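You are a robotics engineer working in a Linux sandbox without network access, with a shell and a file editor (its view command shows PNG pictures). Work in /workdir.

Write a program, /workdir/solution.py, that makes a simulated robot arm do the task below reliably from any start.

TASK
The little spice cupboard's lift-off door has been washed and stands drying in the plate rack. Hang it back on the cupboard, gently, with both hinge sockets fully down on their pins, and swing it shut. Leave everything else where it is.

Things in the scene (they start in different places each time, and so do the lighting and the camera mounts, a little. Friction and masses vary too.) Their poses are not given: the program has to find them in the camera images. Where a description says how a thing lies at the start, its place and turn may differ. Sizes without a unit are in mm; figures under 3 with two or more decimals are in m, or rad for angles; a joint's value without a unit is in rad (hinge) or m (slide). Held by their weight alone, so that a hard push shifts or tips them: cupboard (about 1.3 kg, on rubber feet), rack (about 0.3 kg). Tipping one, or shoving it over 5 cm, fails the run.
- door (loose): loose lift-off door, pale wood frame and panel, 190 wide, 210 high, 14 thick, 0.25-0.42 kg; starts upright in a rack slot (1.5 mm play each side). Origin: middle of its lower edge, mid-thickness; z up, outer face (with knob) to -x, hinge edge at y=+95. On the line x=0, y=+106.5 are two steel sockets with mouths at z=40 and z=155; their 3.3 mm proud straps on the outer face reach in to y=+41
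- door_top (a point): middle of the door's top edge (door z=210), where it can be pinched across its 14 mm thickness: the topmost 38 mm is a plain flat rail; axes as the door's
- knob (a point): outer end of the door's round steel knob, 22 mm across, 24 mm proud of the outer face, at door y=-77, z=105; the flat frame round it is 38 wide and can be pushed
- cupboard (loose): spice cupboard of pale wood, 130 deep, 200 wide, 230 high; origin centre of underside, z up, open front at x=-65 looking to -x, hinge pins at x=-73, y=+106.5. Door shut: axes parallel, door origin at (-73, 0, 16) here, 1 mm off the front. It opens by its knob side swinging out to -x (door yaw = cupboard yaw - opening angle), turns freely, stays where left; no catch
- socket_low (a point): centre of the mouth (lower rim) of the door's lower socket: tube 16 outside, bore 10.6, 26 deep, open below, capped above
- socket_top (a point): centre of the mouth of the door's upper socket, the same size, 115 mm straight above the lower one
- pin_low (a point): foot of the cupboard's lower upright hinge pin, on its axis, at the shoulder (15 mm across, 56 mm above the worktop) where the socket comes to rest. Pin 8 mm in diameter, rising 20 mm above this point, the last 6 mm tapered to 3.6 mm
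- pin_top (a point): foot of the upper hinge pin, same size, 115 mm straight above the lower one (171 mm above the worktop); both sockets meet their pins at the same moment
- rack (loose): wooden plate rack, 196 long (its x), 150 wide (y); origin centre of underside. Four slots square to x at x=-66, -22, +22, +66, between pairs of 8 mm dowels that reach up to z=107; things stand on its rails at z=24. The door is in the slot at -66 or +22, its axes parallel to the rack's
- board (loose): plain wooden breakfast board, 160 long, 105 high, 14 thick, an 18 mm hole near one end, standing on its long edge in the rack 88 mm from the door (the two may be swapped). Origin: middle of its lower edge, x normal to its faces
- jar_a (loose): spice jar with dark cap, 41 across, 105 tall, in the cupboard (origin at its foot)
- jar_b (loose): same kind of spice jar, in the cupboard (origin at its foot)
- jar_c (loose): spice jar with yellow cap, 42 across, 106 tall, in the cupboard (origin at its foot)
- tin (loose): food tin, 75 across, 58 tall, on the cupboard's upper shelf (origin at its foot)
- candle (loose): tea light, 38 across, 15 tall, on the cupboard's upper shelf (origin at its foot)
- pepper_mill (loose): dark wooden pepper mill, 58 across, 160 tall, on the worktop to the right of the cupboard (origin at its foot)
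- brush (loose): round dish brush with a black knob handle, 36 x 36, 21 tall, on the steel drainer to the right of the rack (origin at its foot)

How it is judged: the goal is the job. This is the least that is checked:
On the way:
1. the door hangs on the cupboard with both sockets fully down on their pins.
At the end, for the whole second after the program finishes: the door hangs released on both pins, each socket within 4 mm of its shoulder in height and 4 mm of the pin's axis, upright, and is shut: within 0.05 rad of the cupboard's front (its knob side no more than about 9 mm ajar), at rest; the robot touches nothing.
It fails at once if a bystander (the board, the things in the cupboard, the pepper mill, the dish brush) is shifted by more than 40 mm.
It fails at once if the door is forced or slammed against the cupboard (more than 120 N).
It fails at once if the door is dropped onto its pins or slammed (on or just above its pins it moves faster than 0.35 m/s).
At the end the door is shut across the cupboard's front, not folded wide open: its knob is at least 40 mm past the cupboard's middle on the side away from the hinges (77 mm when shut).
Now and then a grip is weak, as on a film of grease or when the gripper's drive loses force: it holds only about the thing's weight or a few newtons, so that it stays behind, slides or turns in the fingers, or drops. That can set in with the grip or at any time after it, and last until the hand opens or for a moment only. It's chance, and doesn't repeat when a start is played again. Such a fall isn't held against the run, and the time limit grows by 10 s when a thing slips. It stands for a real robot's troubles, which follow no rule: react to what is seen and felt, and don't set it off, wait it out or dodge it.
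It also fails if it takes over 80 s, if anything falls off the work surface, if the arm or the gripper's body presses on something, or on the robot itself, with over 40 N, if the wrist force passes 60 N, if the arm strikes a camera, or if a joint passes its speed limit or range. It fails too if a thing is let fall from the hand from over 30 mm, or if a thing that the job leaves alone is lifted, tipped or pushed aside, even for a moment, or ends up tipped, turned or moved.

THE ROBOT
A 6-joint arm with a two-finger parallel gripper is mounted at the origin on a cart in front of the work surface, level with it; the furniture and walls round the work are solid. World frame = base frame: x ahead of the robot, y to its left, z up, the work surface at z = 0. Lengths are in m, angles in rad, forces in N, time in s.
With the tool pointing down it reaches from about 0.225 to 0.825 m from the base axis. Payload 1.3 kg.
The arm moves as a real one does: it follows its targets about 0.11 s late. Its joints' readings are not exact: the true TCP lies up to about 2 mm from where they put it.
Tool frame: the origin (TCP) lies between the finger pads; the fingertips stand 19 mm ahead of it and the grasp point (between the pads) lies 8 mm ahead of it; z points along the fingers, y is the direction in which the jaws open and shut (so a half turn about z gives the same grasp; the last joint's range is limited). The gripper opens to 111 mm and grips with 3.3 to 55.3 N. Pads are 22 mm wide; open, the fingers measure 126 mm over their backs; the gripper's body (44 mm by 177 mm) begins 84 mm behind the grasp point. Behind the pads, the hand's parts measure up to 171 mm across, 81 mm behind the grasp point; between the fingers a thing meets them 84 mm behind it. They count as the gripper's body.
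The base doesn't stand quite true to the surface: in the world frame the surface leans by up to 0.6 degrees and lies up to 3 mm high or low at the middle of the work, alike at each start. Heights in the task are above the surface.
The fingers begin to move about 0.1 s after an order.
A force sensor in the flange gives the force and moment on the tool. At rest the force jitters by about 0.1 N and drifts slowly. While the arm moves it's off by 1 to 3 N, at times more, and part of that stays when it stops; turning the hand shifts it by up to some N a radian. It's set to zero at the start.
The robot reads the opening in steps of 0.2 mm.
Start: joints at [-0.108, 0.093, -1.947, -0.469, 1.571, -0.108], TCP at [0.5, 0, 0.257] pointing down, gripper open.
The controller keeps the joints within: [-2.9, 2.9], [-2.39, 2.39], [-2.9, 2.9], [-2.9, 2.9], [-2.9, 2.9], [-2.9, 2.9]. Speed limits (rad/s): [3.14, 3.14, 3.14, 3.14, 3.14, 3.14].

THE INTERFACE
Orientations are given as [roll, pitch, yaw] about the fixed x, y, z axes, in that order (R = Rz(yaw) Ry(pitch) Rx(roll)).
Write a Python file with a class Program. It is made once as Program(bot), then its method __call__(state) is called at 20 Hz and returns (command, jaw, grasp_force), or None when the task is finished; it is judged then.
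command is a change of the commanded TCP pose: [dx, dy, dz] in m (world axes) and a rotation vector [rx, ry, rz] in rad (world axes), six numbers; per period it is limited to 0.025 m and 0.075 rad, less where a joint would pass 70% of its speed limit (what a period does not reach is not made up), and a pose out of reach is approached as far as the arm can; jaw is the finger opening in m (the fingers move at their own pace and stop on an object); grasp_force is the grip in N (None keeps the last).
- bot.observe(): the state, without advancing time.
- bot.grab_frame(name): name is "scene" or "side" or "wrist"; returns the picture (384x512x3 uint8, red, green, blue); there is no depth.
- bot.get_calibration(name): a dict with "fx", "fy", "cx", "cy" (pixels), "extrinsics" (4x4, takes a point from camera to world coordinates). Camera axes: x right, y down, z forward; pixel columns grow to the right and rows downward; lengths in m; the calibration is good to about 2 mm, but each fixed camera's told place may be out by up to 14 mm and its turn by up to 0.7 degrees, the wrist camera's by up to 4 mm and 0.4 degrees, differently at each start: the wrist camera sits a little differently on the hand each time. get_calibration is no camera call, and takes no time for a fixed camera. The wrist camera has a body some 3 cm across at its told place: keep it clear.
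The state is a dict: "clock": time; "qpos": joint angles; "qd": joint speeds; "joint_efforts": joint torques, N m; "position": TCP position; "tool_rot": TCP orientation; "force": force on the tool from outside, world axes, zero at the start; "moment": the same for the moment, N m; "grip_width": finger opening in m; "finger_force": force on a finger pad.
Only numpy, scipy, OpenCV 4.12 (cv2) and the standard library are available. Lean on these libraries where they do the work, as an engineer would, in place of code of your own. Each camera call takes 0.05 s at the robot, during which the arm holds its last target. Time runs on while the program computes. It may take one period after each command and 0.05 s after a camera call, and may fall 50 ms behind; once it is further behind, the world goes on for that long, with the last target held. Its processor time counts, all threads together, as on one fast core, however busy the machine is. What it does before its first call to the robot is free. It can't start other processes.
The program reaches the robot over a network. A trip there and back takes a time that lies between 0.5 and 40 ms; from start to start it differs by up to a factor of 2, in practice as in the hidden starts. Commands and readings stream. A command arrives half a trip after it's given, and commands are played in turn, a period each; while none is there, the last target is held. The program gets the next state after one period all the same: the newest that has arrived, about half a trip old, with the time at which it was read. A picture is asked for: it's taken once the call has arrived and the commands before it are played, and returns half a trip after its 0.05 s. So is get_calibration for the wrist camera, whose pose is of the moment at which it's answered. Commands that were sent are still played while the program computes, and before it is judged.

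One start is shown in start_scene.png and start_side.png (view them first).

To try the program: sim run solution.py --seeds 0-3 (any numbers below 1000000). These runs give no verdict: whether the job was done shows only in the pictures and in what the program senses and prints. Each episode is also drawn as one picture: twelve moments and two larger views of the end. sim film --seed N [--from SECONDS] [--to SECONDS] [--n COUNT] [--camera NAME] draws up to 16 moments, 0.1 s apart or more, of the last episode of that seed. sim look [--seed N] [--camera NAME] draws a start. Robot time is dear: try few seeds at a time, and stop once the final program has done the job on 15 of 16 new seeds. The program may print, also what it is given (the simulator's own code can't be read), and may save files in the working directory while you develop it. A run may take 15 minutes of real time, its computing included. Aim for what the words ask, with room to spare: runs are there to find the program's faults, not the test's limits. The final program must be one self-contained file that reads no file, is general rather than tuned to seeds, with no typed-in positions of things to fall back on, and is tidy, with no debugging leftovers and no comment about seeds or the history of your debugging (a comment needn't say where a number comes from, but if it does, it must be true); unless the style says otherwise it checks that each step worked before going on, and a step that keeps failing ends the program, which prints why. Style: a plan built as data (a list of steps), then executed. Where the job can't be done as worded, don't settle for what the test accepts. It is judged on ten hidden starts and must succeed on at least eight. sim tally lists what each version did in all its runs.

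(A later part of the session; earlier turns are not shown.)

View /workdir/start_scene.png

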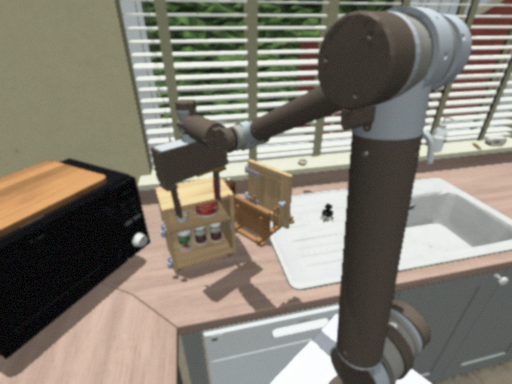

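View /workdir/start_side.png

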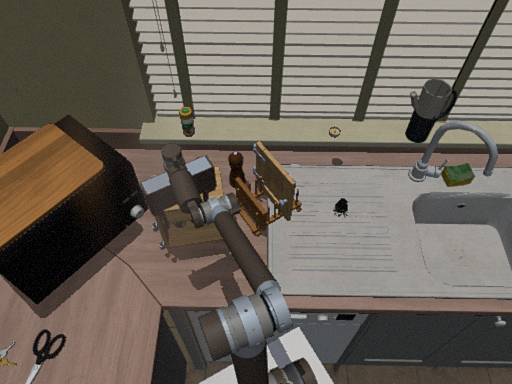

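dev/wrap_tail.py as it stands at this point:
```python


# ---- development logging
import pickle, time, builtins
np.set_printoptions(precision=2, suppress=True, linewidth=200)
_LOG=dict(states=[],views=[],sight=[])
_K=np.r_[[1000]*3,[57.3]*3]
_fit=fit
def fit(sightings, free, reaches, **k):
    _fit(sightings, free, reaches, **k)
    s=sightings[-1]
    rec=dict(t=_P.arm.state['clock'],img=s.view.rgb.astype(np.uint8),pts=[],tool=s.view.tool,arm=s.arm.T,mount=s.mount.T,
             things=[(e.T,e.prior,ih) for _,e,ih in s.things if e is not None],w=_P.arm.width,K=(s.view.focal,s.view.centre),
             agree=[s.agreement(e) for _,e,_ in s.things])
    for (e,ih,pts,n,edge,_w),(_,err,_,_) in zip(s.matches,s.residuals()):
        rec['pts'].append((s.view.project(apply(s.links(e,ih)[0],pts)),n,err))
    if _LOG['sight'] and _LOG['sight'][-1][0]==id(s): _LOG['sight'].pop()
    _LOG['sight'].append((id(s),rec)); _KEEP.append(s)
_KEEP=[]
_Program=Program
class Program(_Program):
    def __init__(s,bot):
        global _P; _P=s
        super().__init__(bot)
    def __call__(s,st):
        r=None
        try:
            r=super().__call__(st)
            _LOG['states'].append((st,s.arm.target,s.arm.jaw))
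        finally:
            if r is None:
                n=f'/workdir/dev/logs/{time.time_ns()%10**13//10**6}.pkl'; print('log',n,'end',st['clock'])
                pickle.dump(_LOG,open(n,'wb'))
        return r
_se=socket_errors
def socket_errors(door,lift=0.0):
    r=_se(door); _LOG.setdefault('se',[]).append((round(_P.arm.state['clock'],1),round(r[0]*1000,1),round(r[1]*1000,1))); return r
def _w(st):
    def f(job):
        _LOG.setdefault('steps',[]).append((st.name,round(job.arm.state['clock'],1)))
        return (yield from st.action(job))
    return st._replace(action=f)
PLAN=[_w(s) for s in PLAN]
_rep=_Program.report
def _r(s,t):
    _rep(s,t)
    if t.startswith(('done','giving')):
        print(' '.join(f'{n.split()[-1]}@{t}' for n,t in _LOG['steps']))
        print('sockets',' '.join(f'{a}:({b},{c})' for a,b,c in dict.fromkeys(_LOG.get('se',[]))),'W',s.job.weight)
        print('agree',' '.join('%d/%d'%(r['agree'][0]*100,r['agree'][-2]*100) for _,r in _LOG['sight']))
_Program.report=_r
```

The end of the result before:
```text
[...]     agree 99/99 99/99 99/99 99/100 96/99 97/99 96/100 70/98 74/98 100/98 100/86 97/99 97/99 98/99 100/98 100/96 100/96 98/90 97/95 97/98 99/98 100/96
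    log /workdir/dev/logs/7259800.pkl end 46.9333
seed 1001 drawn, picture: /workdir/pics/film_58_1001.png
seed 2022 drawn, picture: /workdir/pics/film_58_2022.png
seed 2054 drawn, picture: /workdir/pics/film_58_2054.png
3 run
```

```bash
cd /workdir && sed -i 's/r=_se(door); _LOG/r=_se(door)\n    if _LOG["steps"][-1][0].startswith("choose"): return r\n    _LOG/' dev/wrap_tail.py; python3 dev/show.py 7289270 s 19.6 21.4; echo; python3 dev/show.py 7247114 s 17.5 27 2; python3 dev/show.py 7259800 v 9 10 11 | sed -n 7,14p;  python3 dev/show.py 7259800 s 13 22 4; cp dev/t.png dev/t2.png; python3 dev/show.py 7289270 v 10 11 12 15 | sed -n 9,17p
```

View /workdir/dev/t.png

View /workdir/dev/t2.png

```text
19.63 [ 594.4 -158.4  259.2] e [-0.1 -0.1  0.6] [0.3 0.4 0.0] F [-3.2 -0.1 -4.0] w13.7 ff50.0
19.68 [ 594.4 -158.4  259.2] e [-0.0 -0.2  0.6] [ 0.1 -0.0 -0.0] F [-3.2 -0.3 -3.7] w13.7 ff50.0
19.73 [ 594.4 -158.4  259.2] e [ 0.1 -0.2  0.7] [ 0.0 -0.5  0.0] F [-3.0  0.0 -3.8] w13.7 ff50.0
19.78 [ 594.4 -158.4  259.2] e [ 0.1 -0.2  0.7] [-0.1 -0.7 -0.0] F [-3.1  0.0 -3.7] w13.7 ff50.0
19.83 [ 594.7 -158.1  259.2] e [-0.2 -0.6  0.7] [-0.1 -0.4  6.4] F [-3.3 -0.1 -4.0] w13.7 ff50.0
20.02 [ 595.3 -157.0  259.2] e [-0.8 -1.7  0.7] [-0.1 -0.3 25.7] F [-3.3 -0.1 -3.7] w13.7 ff50.0
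20.07 [ 596.4 -155.3  259.2] e [-2.0 -3.4  0.6] [-0.2  0.0 55.5] F [-3.3 -0.3 -3.8] w13.7 ff50.0
20.12 [ 597.8 -153.2  259.3] e [-3.2 -5.5  0.6] [-0.2  0.3 86.3] F [-3.5 -0.2 -3.9] w13.7 ff50.0
20.17 [ 599.1 -151.0  259.3] e [-4.4 -7.6  0.4] [ -0.6   1.2 105.2] F [-3.7 -0.8 -3.7] w13.7 ff50.0
20.22 [ 600.5 -148.9  259.4] e [-5.5 -9.3 -0.3] [ -0.4   2.6 114.2] F [-3.5 -0.6 -3.8] w13.7 ff50.0
20.27 [ 601.4 -147.5  258.6] e [-5.9 -9.4 -0.4] [ -0.9   4.9 107.3] F [-3.0 -0.3 -3.9] w13.7 ff50.0
20.32 [ 601.9 -146.7  257.1] e [-5.4 -7.5  0.5] [ 1.7  5.2 85.3] F [-3.1  0.2 -3.9] w13.7 ff50.0
20.37 [ 601.9 -146.6  254.7] e [-4.4 -5.1  2.3] [ 1.5  5.9 52.6] F [-3.2 -0.7 -3.7] w13.7 ff50.0
20.42 [ 601.9 -146.6  252.2] e [-3.2 -2.8  4.2] [ 1.3  5.7 24.4] F [-3.5 -0.7 -4.5] w13.7 ff50.0
20.47 [ 601.9 -146.6  249.7] e [-1.7 -0.7  6.2] [1.1 3.8 4.9] F [-3.3 -0.1 -4.0] w13.7 ff50.0
20.52 [ 601.9 -146.6  247.2] e [0.0 1.1 8.2] [-0.8  0.4 -2.9] F [-2.4 -0.2 -2.8] w13.7 ff50.0
20.57 [ 601.9 -146.6  244.7] e [1.0 2.7 9.3] [-0.3 -1.9  3.8] F [-2.5  0.7 -2.5] w13.7 ff50.0
20.62 [ 601.9 -146.6  242.2] e [0.8 1.9 9.4] [-0.2 -1.8  3.4] F [-4.5 -0.8 -0.7] w13.7 ff50.0
20.67 [ 601.9 -146.6  240.1] e [ 1.5  0.9 10.8] [ 5.8 -8.2  8.7] F [-4.9 -0.7  1.4] w13.7 ff50.0
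20.72 [ 601.9 -146.6  238.8] e [ 1.3 -0.5 10.6] [ 12.0 -11.5   5.7] F [-7.2 -0.1  4.5] w13.7 ff50.2
20.77 [ 601.9 -146.6  238.8] e [ 1.3 -2.0  9.5] [  9.1 -13.5   4.8] F [-9.1 -1.8  8.7] w13.7 ff50.4
20.82 [ 601.9 -146.6  238.8] e [ 2.1 -1.7  9.9] [  4.4 -17.1   8.5] F [-9.8 -0.6 11.2] w13.7 ff50.7
20.87 [ 601.9 -146.6  238.8] e [ 2.0 -2.5  9.3] [  4.6 -18.2   7.5] F [-10.0  -1.8   9.9] w13.9 ff50.6
20.92 [ 601.9 -146.6  238.8] e [ 2.1 -3.1  9.0] [  3.3 -18.7   6.9] F [-10.6  -2.9  11.9] w13.9 ff50.7
20.97 [ 601.9 -146.6  238.8] e [ 2.4 -2.5  9.4] [  2.0 -19.7   8.1] F [-10.0  -1.8  12.4] w13.9 ff50.7
21.02 [ 601.9 -146.6  238.8] e [ 2.2 -2.8  9.1] [  2.9 -19.5   7.4] F [-10.3  -1.8  11.8] w13.9 ff50.7
21.07 [ 601.9 -146.6  238.8] e [ 2.3 -2.9  9.1] [  2.7 -19.3   7.4] F [-10.3  -2.3  11.7] w13.9 ff50.7
21.12 [ 601.9 -146.6  238.8] e [ 2.4 -2.5  9.4] [  2.1 -19.8   8.0] F [-10.3  -1.7  12.0] w13.9 ff50.7
21.17 [ 601.9 -146.6  238.8] e [ 2.3 -2.9  9.1] [  2.9 -19.4   7.4] F [-10.1  -2.0  11.7] w13.9 ff50.7
21.22 [ 601.9 -146.6  239.1] e [ 2.3 -2.8  8.8] [  2.6 -19.4   7.6] F [-10.1  -2.2  11.8] w13.9 ff50.7

17.53 [ 580.8 -193.9  368.9] e [0.3 0.8 0.8] [-0.9  0.2  2.1] F [-3.1 -2.1 -4.5] w13.7 ff50.0
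17.76 [ 580.7 -194.1  367.7] e [0.3 1.0 1.8] [-0.9  0.5  2.0] F [-2.9 -2.1 -4.2] w13.7 ff50.0
17.86 [ 580.5 -194.5  365.4] e [0.6 1.4 3.8] [-1.3  0.1  2.5] F [-2.8 -2.2 -4.2] w13.7 ff50.0
17.96 [ 580.3 -195.0  362.4] e [0.8 2.0 5.2] [-1.2  0.2  2.9] F [-3.5 -2.3 -4.2] w13.7 ff50.0
18.06 [ 580.1 -195.4  358.7] e [0.8 2.6 6.3] [-0.8  0.1  3.3] F [-2.7 -2.2 -4.2] w13.7 ff50.0
18.16 [ 580.0 -195.5  354.2] e [1.1 2.7 7.4] [-0.5 -0.1  3.4] F [-3.2 -1.8 -4.2] w13.7 ff50.0
18.26 [ 580.0 -195.5  349.2] e [0.8 2.3 8.0] [-0.0  0.6  3.3] F [-3.1 -2.1 -3.9] w13.7 ff50.0
18.36 [ 579.9 -195.4  344.2] e [0.6 1.4 8.4] [-0.3  0.4  2.1] F [-2.6 -1.8 -4.0] w13.7 ff50.0
18.46 [ 579.9 -195.4  339.2] e [0.3 0.8 8.4] [-0.1  0.6  1.2] F [-2.5 -1.9 -4.8] w13.7 ff50.0
18.56 [ 579.8 -195.4  334.2] e [0.2 0.3 8.4] [-0.2  0.4  0.4] F [-2.9 -2.0 -4.2] w13.7 ff50.0
18.66 [ 579.7 -195.4  329.2] e [0.1 0.1 8.5] [ 0.1  0.0 -0.0] F [-2.8 -1.8 -4.2] w13.7 ff50.0
18.76 [ 579.7 -195.4  324.2] e [ 0.1 -0.0  8.5] [ 0.1  0.1 -0.2] F [-3.5 -2.2 -3.9] w13.7 ff50.0
18.86 [ 579.6 -195.4  319.2] e [ 0.1 -0.1  8.5] [ 0.1  0.1 -0.2] F [-3.3 -2.0 -4.1] w13.7 ff50.0
18.96 [ 579.6 -195.4  314.2] e [ 0.1 -0.1  8.6] [ 0.0 -0.0 -0.2] F [-2.8 -1.5 -5.0] w13.7 ff50.0
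19.06 [ 579.5 -195.4  309.2] e [ 0.1 -0.1  8.6] [ 0.1 -0.0 -0.1] F [-3.6 -1.4 -4.5] w13.7 ff50.0
19.16 [ 579.5 -195.4  304.2] e [ 0.1 -0.1  8.6] [ 0.1 -0.1 -0.1] F [-2.8 -2.0 -3.8] w13.7 ff50.0
19.26 [ 579.4 -195.3  299.2] e [ 0.1 -0.0  8.6] [ 0.1 -0.0 -0.1] F [-3.3 -1.7 -4.5] w13.7 ff50.0
19.36 [ 579.4 -195.3  294.2] e [ 0.1 -0.0  8.6] [ 0.1 -0.1 -0.1] F [-3.2 -2.4 -4.1] w13.7 ff50.0
19.46 [ 579.3 -195.3  289.2] e [ 0.1 -0.0  8.6] [ 0.1 -0.1 -0.1] F [-2.9 -2.2 -4.3] w13.7 ff50.0
19.56 [ 579.3 -195.3  284.2] e [ 0.1 -0.0  8.6] [ 0.1 -0.1 -0.0] F [-3.6 -2.0 -3.7] w13.7 ff50.0
19.66 [ 579.2 -195.3  279.2] e [ 0.1 -0.0  8.6] [ 0.1 -0.0  0.0] F [-3.3 -2.5 -3.5] w13.7 ff50.0
19.76 [ 579.2 -195.3  274.2] e [ 0.1 -0.0  8.6] [ 0.1 -0.1  0.0] F [-2.8 -1.4 -4.0] w13.7 ff50.0
19.86 [ 579.1 -195.3  269.2] e [0.1 0.0 8.6] [ 0.1 -0.0  0.1] F [-2.8 -2.0 -4.4] w13.7 ff50.0
19.96 [ 579.1 -195.3  264.5] e [0.1 0.0 8.3] [ 0.0 -0.1  0.0] F [-3.0 -2.1 -4.1] w13.7 ff50.0
20.06 [ 579.0 -195.2  261.7] e [0.1 0.0 6.1] [0.1 0.1 0.1] F [-2.9 -2.1 -4.2] w13.7 ff50.0
20.16 [ 579.0 -195.2  260.9] e [-0.1  0.1  2.8] [0.5 0.9 0.0] F [-2.8 -1.9 -4.4] w13.7 ff50.0
20.26 [ 579.0 -195.2  260.9] e [-0.1  0.1  0.8] [0.4 0.7 0.0] F [-2.5 -2.0 -4.1] w13.7 ff50.0
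20.36 [ 579.0 -195.2  260.9] e [0.1 0.1 0.6] [-0.0 -0.2  0.1] F [-2.7 -2.1 -4.0] w13.7 ff50.0
20.46 [ 579.2 -194.9  260.9] e [-0.1 -0.4  0.7] [-0.2 -0.6  2.9] F [-2.7 -2.0 -4.1] w13.7 ff50.0
20.69 [ 580.9 -192.0  261.0] e [-1.7 -3.2  0.6] [ 0.2 -0.3 26.1] F [-2.7 -1.8 -4.2] w13.7 ff50.0
20.79 [ 583.4 -187.7  261.2] e [-4.2 -7.6  0.4] [ 0.6 -0.0 46.6] F [-3.1 -1.6 -3.8] w13.7 ff50.0
20.89 [ 585.8 -183.3  261.4] e [ -6.4 -11.3  -1.2] [ 2.0  2.9 48.3] F [-3.0 -2.4 -4.2] w13.7 ff50.0
20.99 [ 587.5 -180.4  259.9] e [ -7.3 -12.5  -0.7] [ 1.4  5.4 33.7] F [-2.5 -2.7 -3.3] w13.7 ff50.0
21.09 [ 587.7 -180.1  255.3] e [-5.4 -7.3  2.5] [5.4 6.3 8.6] F [-2.4 -1.3 -4.3] w13.7 ff50.0
21.19 [ 587.7 -180.1  250.3] e [-2.1 -3.1  6.7] [ 1.1  2.9 -0.0] F [-2.3 -2.1 -4.4] w13.7 ff50.0
21.29 [ 587.7 -180.1  245.3] e [ 1.1  0.5 10.2] [-1.0 -3.5  4.2] F [-3.3 -1.3 -3.5] w13.7 ff50.0
21.39 [ 587.7 -180.1  241.1] e [0.5 0.1 8.3] [-0.8 -0.7  0.5] F [-3.0 -2.3 -4.9] w13.7 ff50.0
21.49 [ 587.7 -180.1  240.3] e [ 0.3 -0.1  4.1] [ 0.4 -0.7 -0.2] F [-2.9 -1.4 -4.6] w13.7 ff50.0
21.59 [ 587.7 -180.1  240.3] e [-0.1 -0.1  0.8] [ 0.1  1.1 -0.0] F [-2.5 -1.4 -4.5] w13.7 ff50.0
21.69 [ 587.7 -180.1  240.3] e [ 0.1 -0.1  0.7] [-0.8 -0.0  0.1] F [-2.7 -1.2 -4.7] w13.7 ff50.0
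21.79 [ 587.7 -180.1  240.3] e [ 0.2 -0.1  0.8] [-0.8 -0.5  0.2] F [-3.0 -1.3 -4.2] w13.7 ff50.0
21.89 [ 587.7 -180.1  240.3] e [ 0.2 -0.1  0.8] [-1.0 -0.6  0.2] F [-3.1 -1.7 -4.3] w13.7 ff50.0
21.99 [ 587.7 -180.1  240.3] e [0.2 0.0 0.7] [-0.4 -0.5  0.2] F [-3.0 -1.6 -4.6] w13.7 ff50.0
22.09 [ 587.7 -180.1  240.3] e [ 0.3 -0.1  0.9] [-0.7 -0.9  0.1] F [-2.8 -1.6 -4.3] w13.7 ff50.0
22.19 [ 587.7 -180.1  240.3] e [0.1 0.1 0.5] [-0.2 -0.3  0.2] F [-2.8 -1.6 -4.3] w13.7 ff50.0
22.29 [ 587.7 -180.1  240.3] e [-0.1  0.1  0.2] [-0.1  0.4  0.1] F [-2.8 -1.4 -4.3] w13.7 ff50.0
22.52 [ 587.7 -180.1  239.4] e [-0.0  0.1  1.1] [0.0 0.1 0.2] F [-2.5 -1.5 -4.2] w13.7 ff50.0
22.62 [ 587.7 -180.1  237.2] e [-0.0  0.2  3.3] [0.1 0.2 0.2] F [-2.5 -1.2 -4.0] w13.7 ff50.0
22.72 [ 587.6 -180.0  234.7] e [0.1 0.2 4.8] [-0.2 -0.8  0.2] F [-2.6 -1.6 -3.8] w13.7 ff50.0
22.82 [ 587.6 -180.0  232.2] e [-0.2  0.2  4.5] [0.1 0.6 0.2] F [-2.9 -1.4 -4.3] w13.7 ff50.0
22.92 [ 587.6 -180.0  229.7] e [-0.1  0.2  4.3] [0.3 0.7 0.2] F [-3.1 -1.5 -4.1] w13.7 ff50.0
23.02 [ 587.6 -180.0  227.2] e [-0.0  0.1  4.5] [-0.0  0.2  0.2] F [-2.7 -1.5 -4.2] w13.7 ff50.0
23.12 [ 587.5 -180.0  224.7] e [0.0 0.2 4.5] [0.1 0.2 0.2] F [-2.8 -1.4 -4.1] w13.7 ff50.0
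23.22 [ 587.5 -180.0  222.2] e [0.0 0.1 4.5] [-0.1  0.2  0.2] F [-2.8 -2.4 -4.4] w13.7 ff50.0
23.32 [ 587.5 -180.0  219.8] e [0.0 0.1 4.3] [-0.1  0.2  0.2] F [-2.8 -1.6 -4.0] w13.7 ff50.0
23.42 [ 587.5 -180.0  218.9] e [0.0 0.1 2.8] [-0.0  0.2  0.2] F [-2.7 -1.8 -4.0] w13.7 ff50.0
23.52 [ 587.5 -180.0  218.7] e [-0.1  0.2  1.0] [0.3 0.7 0.2] F [-2.8 -1.9 -4.6] w13.7 ff50.0
23.62 [ 587.5 -180.0  218.1] e [0.0 0.2 1.2] [0.4 0.2 0.4] F [-2.8 -1.4 -4.2] w13.9 ff10.0
23.72 [ 587.5 -180.0  217.5] e [0.2 0.1 1.7] [ 0.0 -0.8  0.4] F [-3.0 -1.7 -4.3] w13.9 ff10.0
23.82 [ 587.4 -180.0  216.9] e [0.1 0.1 1.5] [ 0.1 -0.2  0.3] F [-2.8 -1.7 -4.4] w13.9 ff10.0
23.92 [ 587.4 -180.0  216.3] e [0.1 0.2 1.5] [ 0.2 -0.2  0.4] F [-2.8 -1.8 -4.2] w13.9 ff10.0
24.02 [ 587.4 -180.0  215.7] e [0.1 0.1 1.5] [ 0.1 -0.2  0.3] F [-2.7 -1.7 -4.0] w13.9 ff10.0
24.12 [ 587.4 -180.0  215.1] e [0.1 0.2 1.5] [ 0.2 -0.1  0.4] F [-2.7 -1.6 -4.1] w13.9 ff10.0
24.22 [ 587.4 -180.0  214.5] e [0.1 0.2 1.5] [ 0.2 -0.1  0.4] F [-2.9 -1.7 -4.1] w13.9 ff10.0
24.32 [ 587.4 -180.0  213.9] e [0.1 0.2 1.5] [ 0.2 -0.1  0.1] F [-2.8 -1.8 -4.3] w13.9 ff10.0
24.42 [ 587.4 -180.0  213.3] e [0.1 0.2 1.5] [ 0.2 -0.1  0.1] F [-2.9 -1.8 -4.2] w13.9 ff10.0
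24.52 [ 587.4 -180.0  212.7] e [0.1 0.2 1.5] [ 0.1 -0.1  0.1] F [-2.6 -1.9 -4.0] w13.9 ff10.0
24.62 [ 587.4 -180.0  212.1] e [0.2 0.2 1.8] [ 0.1 -0.9  0.6] F [-2.9 -1.9 -3.4] w13.9 ff10.0
24.72 [ 587.4 -180.0  211.5] e [0.3 0.0 2.2] [-0.0 -1.8  1.0] F [-3.4 -1.9 -2.5] w13.9 ff10.0
24.82 [ 587.4 -180.0  210.9] e [ 0.3 -0.4  2.5] [ 0.1 -2.5  0.7] F [-3.7 -1.7 -1.7] w13.9 ff10.0
24.92 [ 587.4 -180.0  210.3] e [ 0.1 -1.2  2.4] [ 0.3 -2.5 -1.4] F [-3.6 -1.8 -1.7] w13.9 ff10.0
25.02 [ 587.4 -180.0  209.7] e [-0.0 -1.8  2.4] [ 3.7 -3.7 -2.9] F [-3.7 -1.2 -1.4] w13.9 ff10.0
25.12 [ 587.4 -180.0  212.0] e [ 0.1 -1.9 -0.0] [ 2.6 -4.4 -2.8] F [-4.0 -1.3 -0.1] w13.9 ff10.0
25.36 [ 587.4 -180.0  212.0] e [-0.1 -1.8 -0.1] [ 2.1 -2.8 -3.2] F [-3.6 -2.1  1.2] w13.9 ff20.0
25.46 [ 587.4 -180.0  212.0] e [-1.0 -2.7 -0.6] [ -2.0   1.4 -19.5] F [-3.0 -2.2 -0.5] w17.2 ff0.0
25.56 [ 587.4 -180.0  212.0] e [-0.6 -1.6 -0.5] [ -2.0   1.3 -17.6] F [-2.5 -1.7 -0.3] w18.0 ff0.0
25.66 [ 587.4 -180.0  212.0] e [-0.5 -0.5 -0.7] [ -1.5   2.4 -11.0] F [-2.7 -1.5 -0.7] w18.2 ff0.0
25.76 [ 587.4 -180.0  214.1] e [-0.5  0.1 -3.0] [-0.8  2.6 -6.6] F [-2.9 -1.3 -0.5] w18.2 ff0.0
25.86 [ 587.4 -180.0  220.6] e [-0.8  0.5 -9.6] [ 0.6  4.2 -4.1] F [-2.6 -1.5 -0.6] w18.2 ff0.0
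25.96 [ 587.4 -180.0  231.3] e [ -1.8   0.9 -20.4] [ 3.8 12.0 -2.6] F [-2.4 -2.3 -1.6] w18.2 ff0.0
26.06 [ 587.4 -180.0  245.7] e [ -1.4   0.5 -26.3] [ 2.7 10.9 -1.5] F [-1.9 -1.7 -1.8] w18.2 ff0.0
26.16 [ 587.4 -180.0  260.7] e [ -0.4   0.1 -26.7] [ 0.4  5.9 -1.3] F [-2.6 -1.0 -1.6] w18.2 ff0.0
26.26 [ 587.4 -180.0  275.6] e [ -0.2   0.0 -26.5] [-0.1  4.9 -1.3] F [-2.8 -0.3 -1.5] w18.2 ff0.0
26.36 [ 587.4 -180.0  287.0] e [ -0.1  -0.0 -22.9] [-0.3  4.4 -1.3] F [-2.9 -1.0 -1.4] w18.2 ff0.0
26.46 [ 587.4 -180.0  294.1] e [  0.2  -0.1 -15.9] [-0.9  2.8 -1.3] F [-3.3 -1.2 -0.5] w18.2 ff0.0
26.56 [ 587.4 -180.0  297.0] e [ 0.1 -0.1 -8.6] [-1.1  2.3 -0.9] F [-2.7 -1.5 -0.9] w18.2 ff0.0
26.66 [ 587.3 -179.9  297.0] e [ 0.2 -0.0 -2.6] [-1.3  2.4  2.7] F [-3.0 -1.8 -0.4] w18.2 ff0.0
26.76 [ 586.6 -179.5  297.2] e [ 0.8 -0.2 -0.9] [-5.2  9.3 27.0] F [-2.7 -1.6 -1.0] w18.2 ff0.0
26.86 [ 585.3 -178.8  297.6] e [ 2.1 -0.3 -0.3] [-11.6  21.6  64.5] F [-2.5 -1.5 -0.9] w10.7 ff0.0
26.96 [ 583.2 -177.6  298.2] e [ 5.3 -0.0  2.9] [-21.9  26.1 105.7] F [-3.1 -1.2 -0.2] w1.4 ff0.0
6 9.4 agree [0.97 1.00 0.75] arm [ 0.14  0.80  0.33  0.01 -0.02  0.01] door [-0.66  0.16  1.50 -0.29  0.22  0.01]
7 11.7 agree [0.70 0.98 0.75] arm [ 0.04  0.32  0.11 -0.01  0.04  0.01] door [-0.22  0.24  0.11 -0.10 -0.02  0.01]
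8 12.7 agree [0.75 0.99 0.05] arm [ 0.13  0.30 -0.00 -0.01  0.01  0.01] door [-0.03  0.24 -0.76 -0.56  0.06 -0.03]
9 13.7 agree [1.00 0.99 0.05] arm [ 0.16  0.34 -0.42  0.02  0.00  0.01] door [ 0.05  0.04 -0.28 -0.20  0.09  0.01]
10 17.9 agree [1.00 0.86 0.05] arm [ 1.30  0.41 -0.28 -0.02  0.03 -0.06] door [ 0.10 -2.07 -3.94 -3.48  0.03  0.35]
11 24.4 agree [0.98 0.99 0.70] arm [ 1.78  0.36  0.62 -0.06  0.00 -0.05] door [ 1.33 -1.30 -0.31 -0.34  0.01 -0.27]
12 24.4 agree [0.98 0.99 0.70] arm [ 0.39  0.09  0.59 -0.05 -0.02 -0.01] door [-0.23 -1.26 -0.28 -0.24  0.06 -0.07]
13 26.1 agree [0.98 1.00 0.70] arm [ 0.15 -0.03  0.60 -0.04 -0.01 -0.01] door [-0.09 -1.26 -0.55 -0.34  0.12 -0.09]
13.01 [ 447.0 -348.6  232.1] e [-0.3  0.3 -9.0] [ 2.0  2.7 -3.7] F [-0.5 -0.9 -2.9] w13.7 ff50.0
13.21 [ 447.0 -348.6  240.8] e [ -1.5   1.1 -11.5] [ 7.4  9.7 -2.1] F [-1.2 -0.9 -5.1] w13.7 ff50.0
13.41 [ 447.0 -348.6  241.6] e [-0.0  0.0 -0.9] [ 0.6  1.5 -0.7] F [-1.0 -0.8 -3.3] w13.7 ff50.0
13.61 [ 447.0 -348.6  242.3] e [-0.3  0.2 -0.9] [ 0.6  1.9 -0.4] F [-0.8 -1.2 -3.9] w13.7 ff50.0
13.96 [ 447.1 -348.7  257.7] e [ -0.5   0.3 -13.8] [ 1.3  2.3 -0.2] F [-0.6 -1.2 -4.7] w13.7 ff50.0
14.16 [ 447.4 -348.9  291.1] e [ -0.4   0.3 -27.6] [ 0.9  1.3 -0.1] F [-1.7 -0.8 -4.9] w13.7 ff50.0
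14.36 [ 447.6 -349.1  327.1] e [  0.6   0.8 -28.4] [ 1.1 -3.2  3.5] F [ 0.2 -0.2 -3.4] w13.7 ff50.0
14.56 [ 447.5 -348.4  358.6] e [  0.9  -0.1 -23.9] [  1.1  -2.8 -20.4] F [-0.1  0.2 -3.3] w13.7 ff50.0
14.76 [ 445.7 -344.0  371.4] e [ 1.9 -3.8 -7.7] [  -0.5   -3.3 -100.6] F [-0.8 -0.3 -4.1] w13.7 ff50.0
14.96 [ 442.9 -337.5  373.3] e [ 2.3 -5.8  0.6] [   0.5   -1.9 -145.9] F [-0.6 -0.9 -4.1] w13.7 ff50.0
15.16 [ 440.2 -331.0  375.2] e [ 3.8 -7.3  6.0] [  -6.3   -9.3 -147.7] F [-0.9  0.1 -3.6] w13.7 ff50.0
15.36 [ 437.4 -324.5  377.0] e [ 3.6 -7.2  5.5] [  -5.3   -7.9 -146.1] F [-0.0  0.8 -4.0] w13.7 ff50.0
15.56 [ 435.7 -317.4  378.9] e [ 2.6 -7.7  5.5] [  -5.4   -7.8 -144.4] F [-0.4 -0.1 -3.6] w13.7 ff50.0
15.76 [ 448.4 -301.8  380.7] e [-10.0 -15.7   6.0] [  -8.7   -9.3 -144.0] F [-0.5 -0.3 -4.6] w13.7 ff50.0
15.96 [ 476.5 -277.3  382.3] e [-25.2 -20.1   4.1] [  -5.4   -6.7 -144.2] F [-0.8  1.0 -4.5] w13.7 ff50.0
16.16 [ 506.2 -251.8  384.0] e [-26.4 -20.2   6.2] [  -6.3  -11.8 -142.6] F [ 0.6  0.7 -3.9] w13.7 ff50.0
16.36 [ 535.8 -226.3  385.7] e [-26.5 -20.3   6.3] [  -5.6  -11.8 -142.3] F [-0.5  3.5 -4.8] w13.7 ff50.0
16.56 [ 565.5 -200.9  387.3] e [-26.5 -20.5   6.4] [  -4.8  -11.7 -142.2] F [ 0.1  2.2 -4.0] w13.7 ff50.0
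16.76 [ 586.9 -182.4  385.2] e [-18.7 -13.8  10.1] [ -3.7 -12.5 -96.2] F [ 0.1  2.1 -2.9] w13.7 ff50.0
16.96 [ 591.8 -178.1  375.9] e [-3.0  6.2 15.7] [ 13.5 -16.7  -3.1] F [ 0.2  4.7 -3.0] w13.7 ff50.0
17.16 [ 591.7 -178.1  369.5] e [ 0.8  0.1 13.6] [-13.1 -10.5   9.6] F [-0.6  1.0 -2.6] w13.7 ff50.0
17.36 [ 591.7 -178.1  368.8] e [-0.1 -0.7  2.6] [-3.2 -0.9  3.2] F [-1.0  2.1 -4.0] w13.7 ff50.0
17.56 [ 591.7 -178.1  368.8] e [ 0.0 -0.4  1.4] [-1.5 -0.9  1.3] F [-0.9  2.3 -3.7] w13.7 ff50.0
17.76 [ 591.7 -178.1  368.8] e [-0.0 -0.3  0.8] [-0.6 -0.4  0.4] F [-0.9  2.2 -3.4] w13.7 ff50.0
18.10 [ 591.7 -178.1  363.8] e [ 0.1 -0.3  5.3] [-0.1 -0.8 -0.1] F [-1.0  2.1 -3.3] w13.7 ff50.0
18.30 [ 591.6 -178.1  355.8] e [-0.1 -0.2  6.8] [ 0.9  0.0 -0.4] F [-1.0  2.2 -3.5] w13.7 ff50.0
18.50 [ 591.5 -178.0  347.8] e [ 0.0 -0.2  6.9] [ 1.4 -0.4 -0.6] F [-0.5  2.5 -3.4] w13.7 ff50.0
18.70 [ 591.5 -178.0  339.8] e [-0.1 -0.5  6.9] [ 0.8 -0.2 -0.8] F [-0.5  1.9 -3.0] w13.7 ff50.0
18.90 [ 591.4 -178.0  331.8] e [-0.1 -0.7  7.0] [ 0.6 -0.2 -1.1] F [-0.6  2.5 -3.8] w13.7 ff50.0
19.10 [ 591.3 -177.9  323.8] e [-0.2 -0.8  7.0] [ 0.5 -0.2 -1.3] F [-0.6  2.0 -3.3] w13.7 ff50.0
19.30 [ 591.2 -177.9  315.8] e [-0.2 -0.9  7.0] [ 0.4 -0.2 -1.5] F [-0.4  2.3 -3.6] w13.7 ff50.0
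19.50 [ 591.2 -177.9  307.8] e [-0.0 -0.2  7.0] [ 0.7 -0.3 -0.4] F [-0.3  2.8 -3.3] w13.7 ff50.0
19.70 [ 591.1 -177.8  299.8] e [0.1 0.0 7.0] [ 0.5 -0.2  0.1] F [-0.4  2.5 -3.4] w13.7 ff50.0
19.90 [ 591.0 -177.8  291.8] e [0.1 0.0 7.0] [ 0.4 -0.3  0.1] F [-0.4  2.5 -3.3] w13.7 ff50.0
20.10 [ 590.9 -177.8  283.8] e [ 0.1 -0.0  7.0] [ 0.4 -0.3  0.1] F [-1.0  2.2 -3.7] w13.7 ff50.0
20.30 [ 590.9 -177.7  275.8] e [ 0.1 -0.0  7.0] [ 0.5 -0.3  0.0] F [-0.5  2.3 -3.3] w13.7 ff50.0
20.50 [ 590.8 -177.7  267.8] e [ 0.1 -0.0  7.0] [ 0.4 -0.2 -0.0] F [-0.8  2.2 -3.4] w13.7 ff50.0
20.70 [ 590.7 -177.7  259.8] e [ 0.1 -0.0  7.0] [ 0.5 -0.2 -0.0] F [-0.7  2.6 -3.2] w13.7 ff50.0
20.90 [ 590.6 -177.6  251.8] e [ 0.1 -0.0  7.0] [ 0.5 -0.2 -0.0] F [-0.8  2.1 -3.4] w13.7 ff50.0
21.10 [ 590.6 -177.6  243.8] e [ 0.1 -0.0  7.0] [ 0.5 -0.3  0.0] F [-0.4  2.2 -3.6] w13.7 ff50.0
21.30 [ 590.5 -177.6  235.8] e [ 0.1 -0.0  7.0] [ 0.5 -0.2  0.0] F [-0.8  2.1 -3.4] w13.7 ff50.0
21.50 [ 590.4 -177.6  227.8] e [ 0.1 -0.0  7.0] [ 0.5 -0.3 -0.0] F [-0.0  2.6 -3.6] w13.7 ff50.0
21.70 [ 590.4 -177.5  219.8] e [ 0.1 -0.0  7.0] [ 0.5 -0.3 -0.0] F [-0.1  2.7 -3.2] w13.7 ff50.0
21.90 [ 590.3 -177.5  211.8] e [ 0.1 -0.0  7.0] [ 0.4 -0.3  0.0] F [-0.5  2.5 -3.4] w13.7 ff50.0
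8 12.1 agree [0.92 0.98 0.05] arm [ 0.16 -0.32 -0.18  0.03  0.02 -0.00] door [ 0.04 -0.43  0.03 -0.45  0.13 -0.03]
9 13.1 agree [0.94 1.00 0.05] arm [-0.46 -0.04  0.23  0.04  0.05  0.06] door [ 0.00  0.03 -0.00 -0.16  0.12 -0.00]
10 16.9 agree [1.00 0.76 0.05] arm [ 0.96  0.56  0.04 -0.02 -0.01 -0.12] door [ 0.15  0.10 -0.28 -0.34  0.16 -0.00]
11 19.9 agree [0.92 0.96 0.05] arm [ 1.04 -0.93 -0.45 -0.06 -0.04 -0.14] door [ 0.11  0.37 -0.74 -0.19  0.14 -0.07]
12 21.3 agree [0.71 0.26 0.10] arm [ 1.11 -0.58 -0.05 -0.01  0.01 -0.07] door [-4.03 -0.97 -2.61 -0.42  0.14  1.64]
13 21.3 agree [0.76 0.13 0.10] arm [ 1.04 -0.54 -0.06  0.00  0.01 -0.12] door [-3.81  0.53 -0.68  0.24 -0.16 -2.35]
14 21.3 agree [0.87 0.27 0.10] arm [ 1.14 -0.44  0.33  0.02 -0.02 -0.13] door [-5.02  2.20  7.01  2.76 -0.54 -3.43]
15 21.3 agree [1.00 0.85 0.05] arm [ 1.26 -0.58  0.23 -0.02 -0.02 -0.03] door [ 4.41 -0.43  9.85  2.09  0.13  1.80]
16 27.3 agree [0.97 0.96 0.75] arm [ 1.31 -0.42  0.43 -0.17 -0.09 -0.12] door [-0.21  0.22 -0.23 -0.07  0.01  0.57]
```

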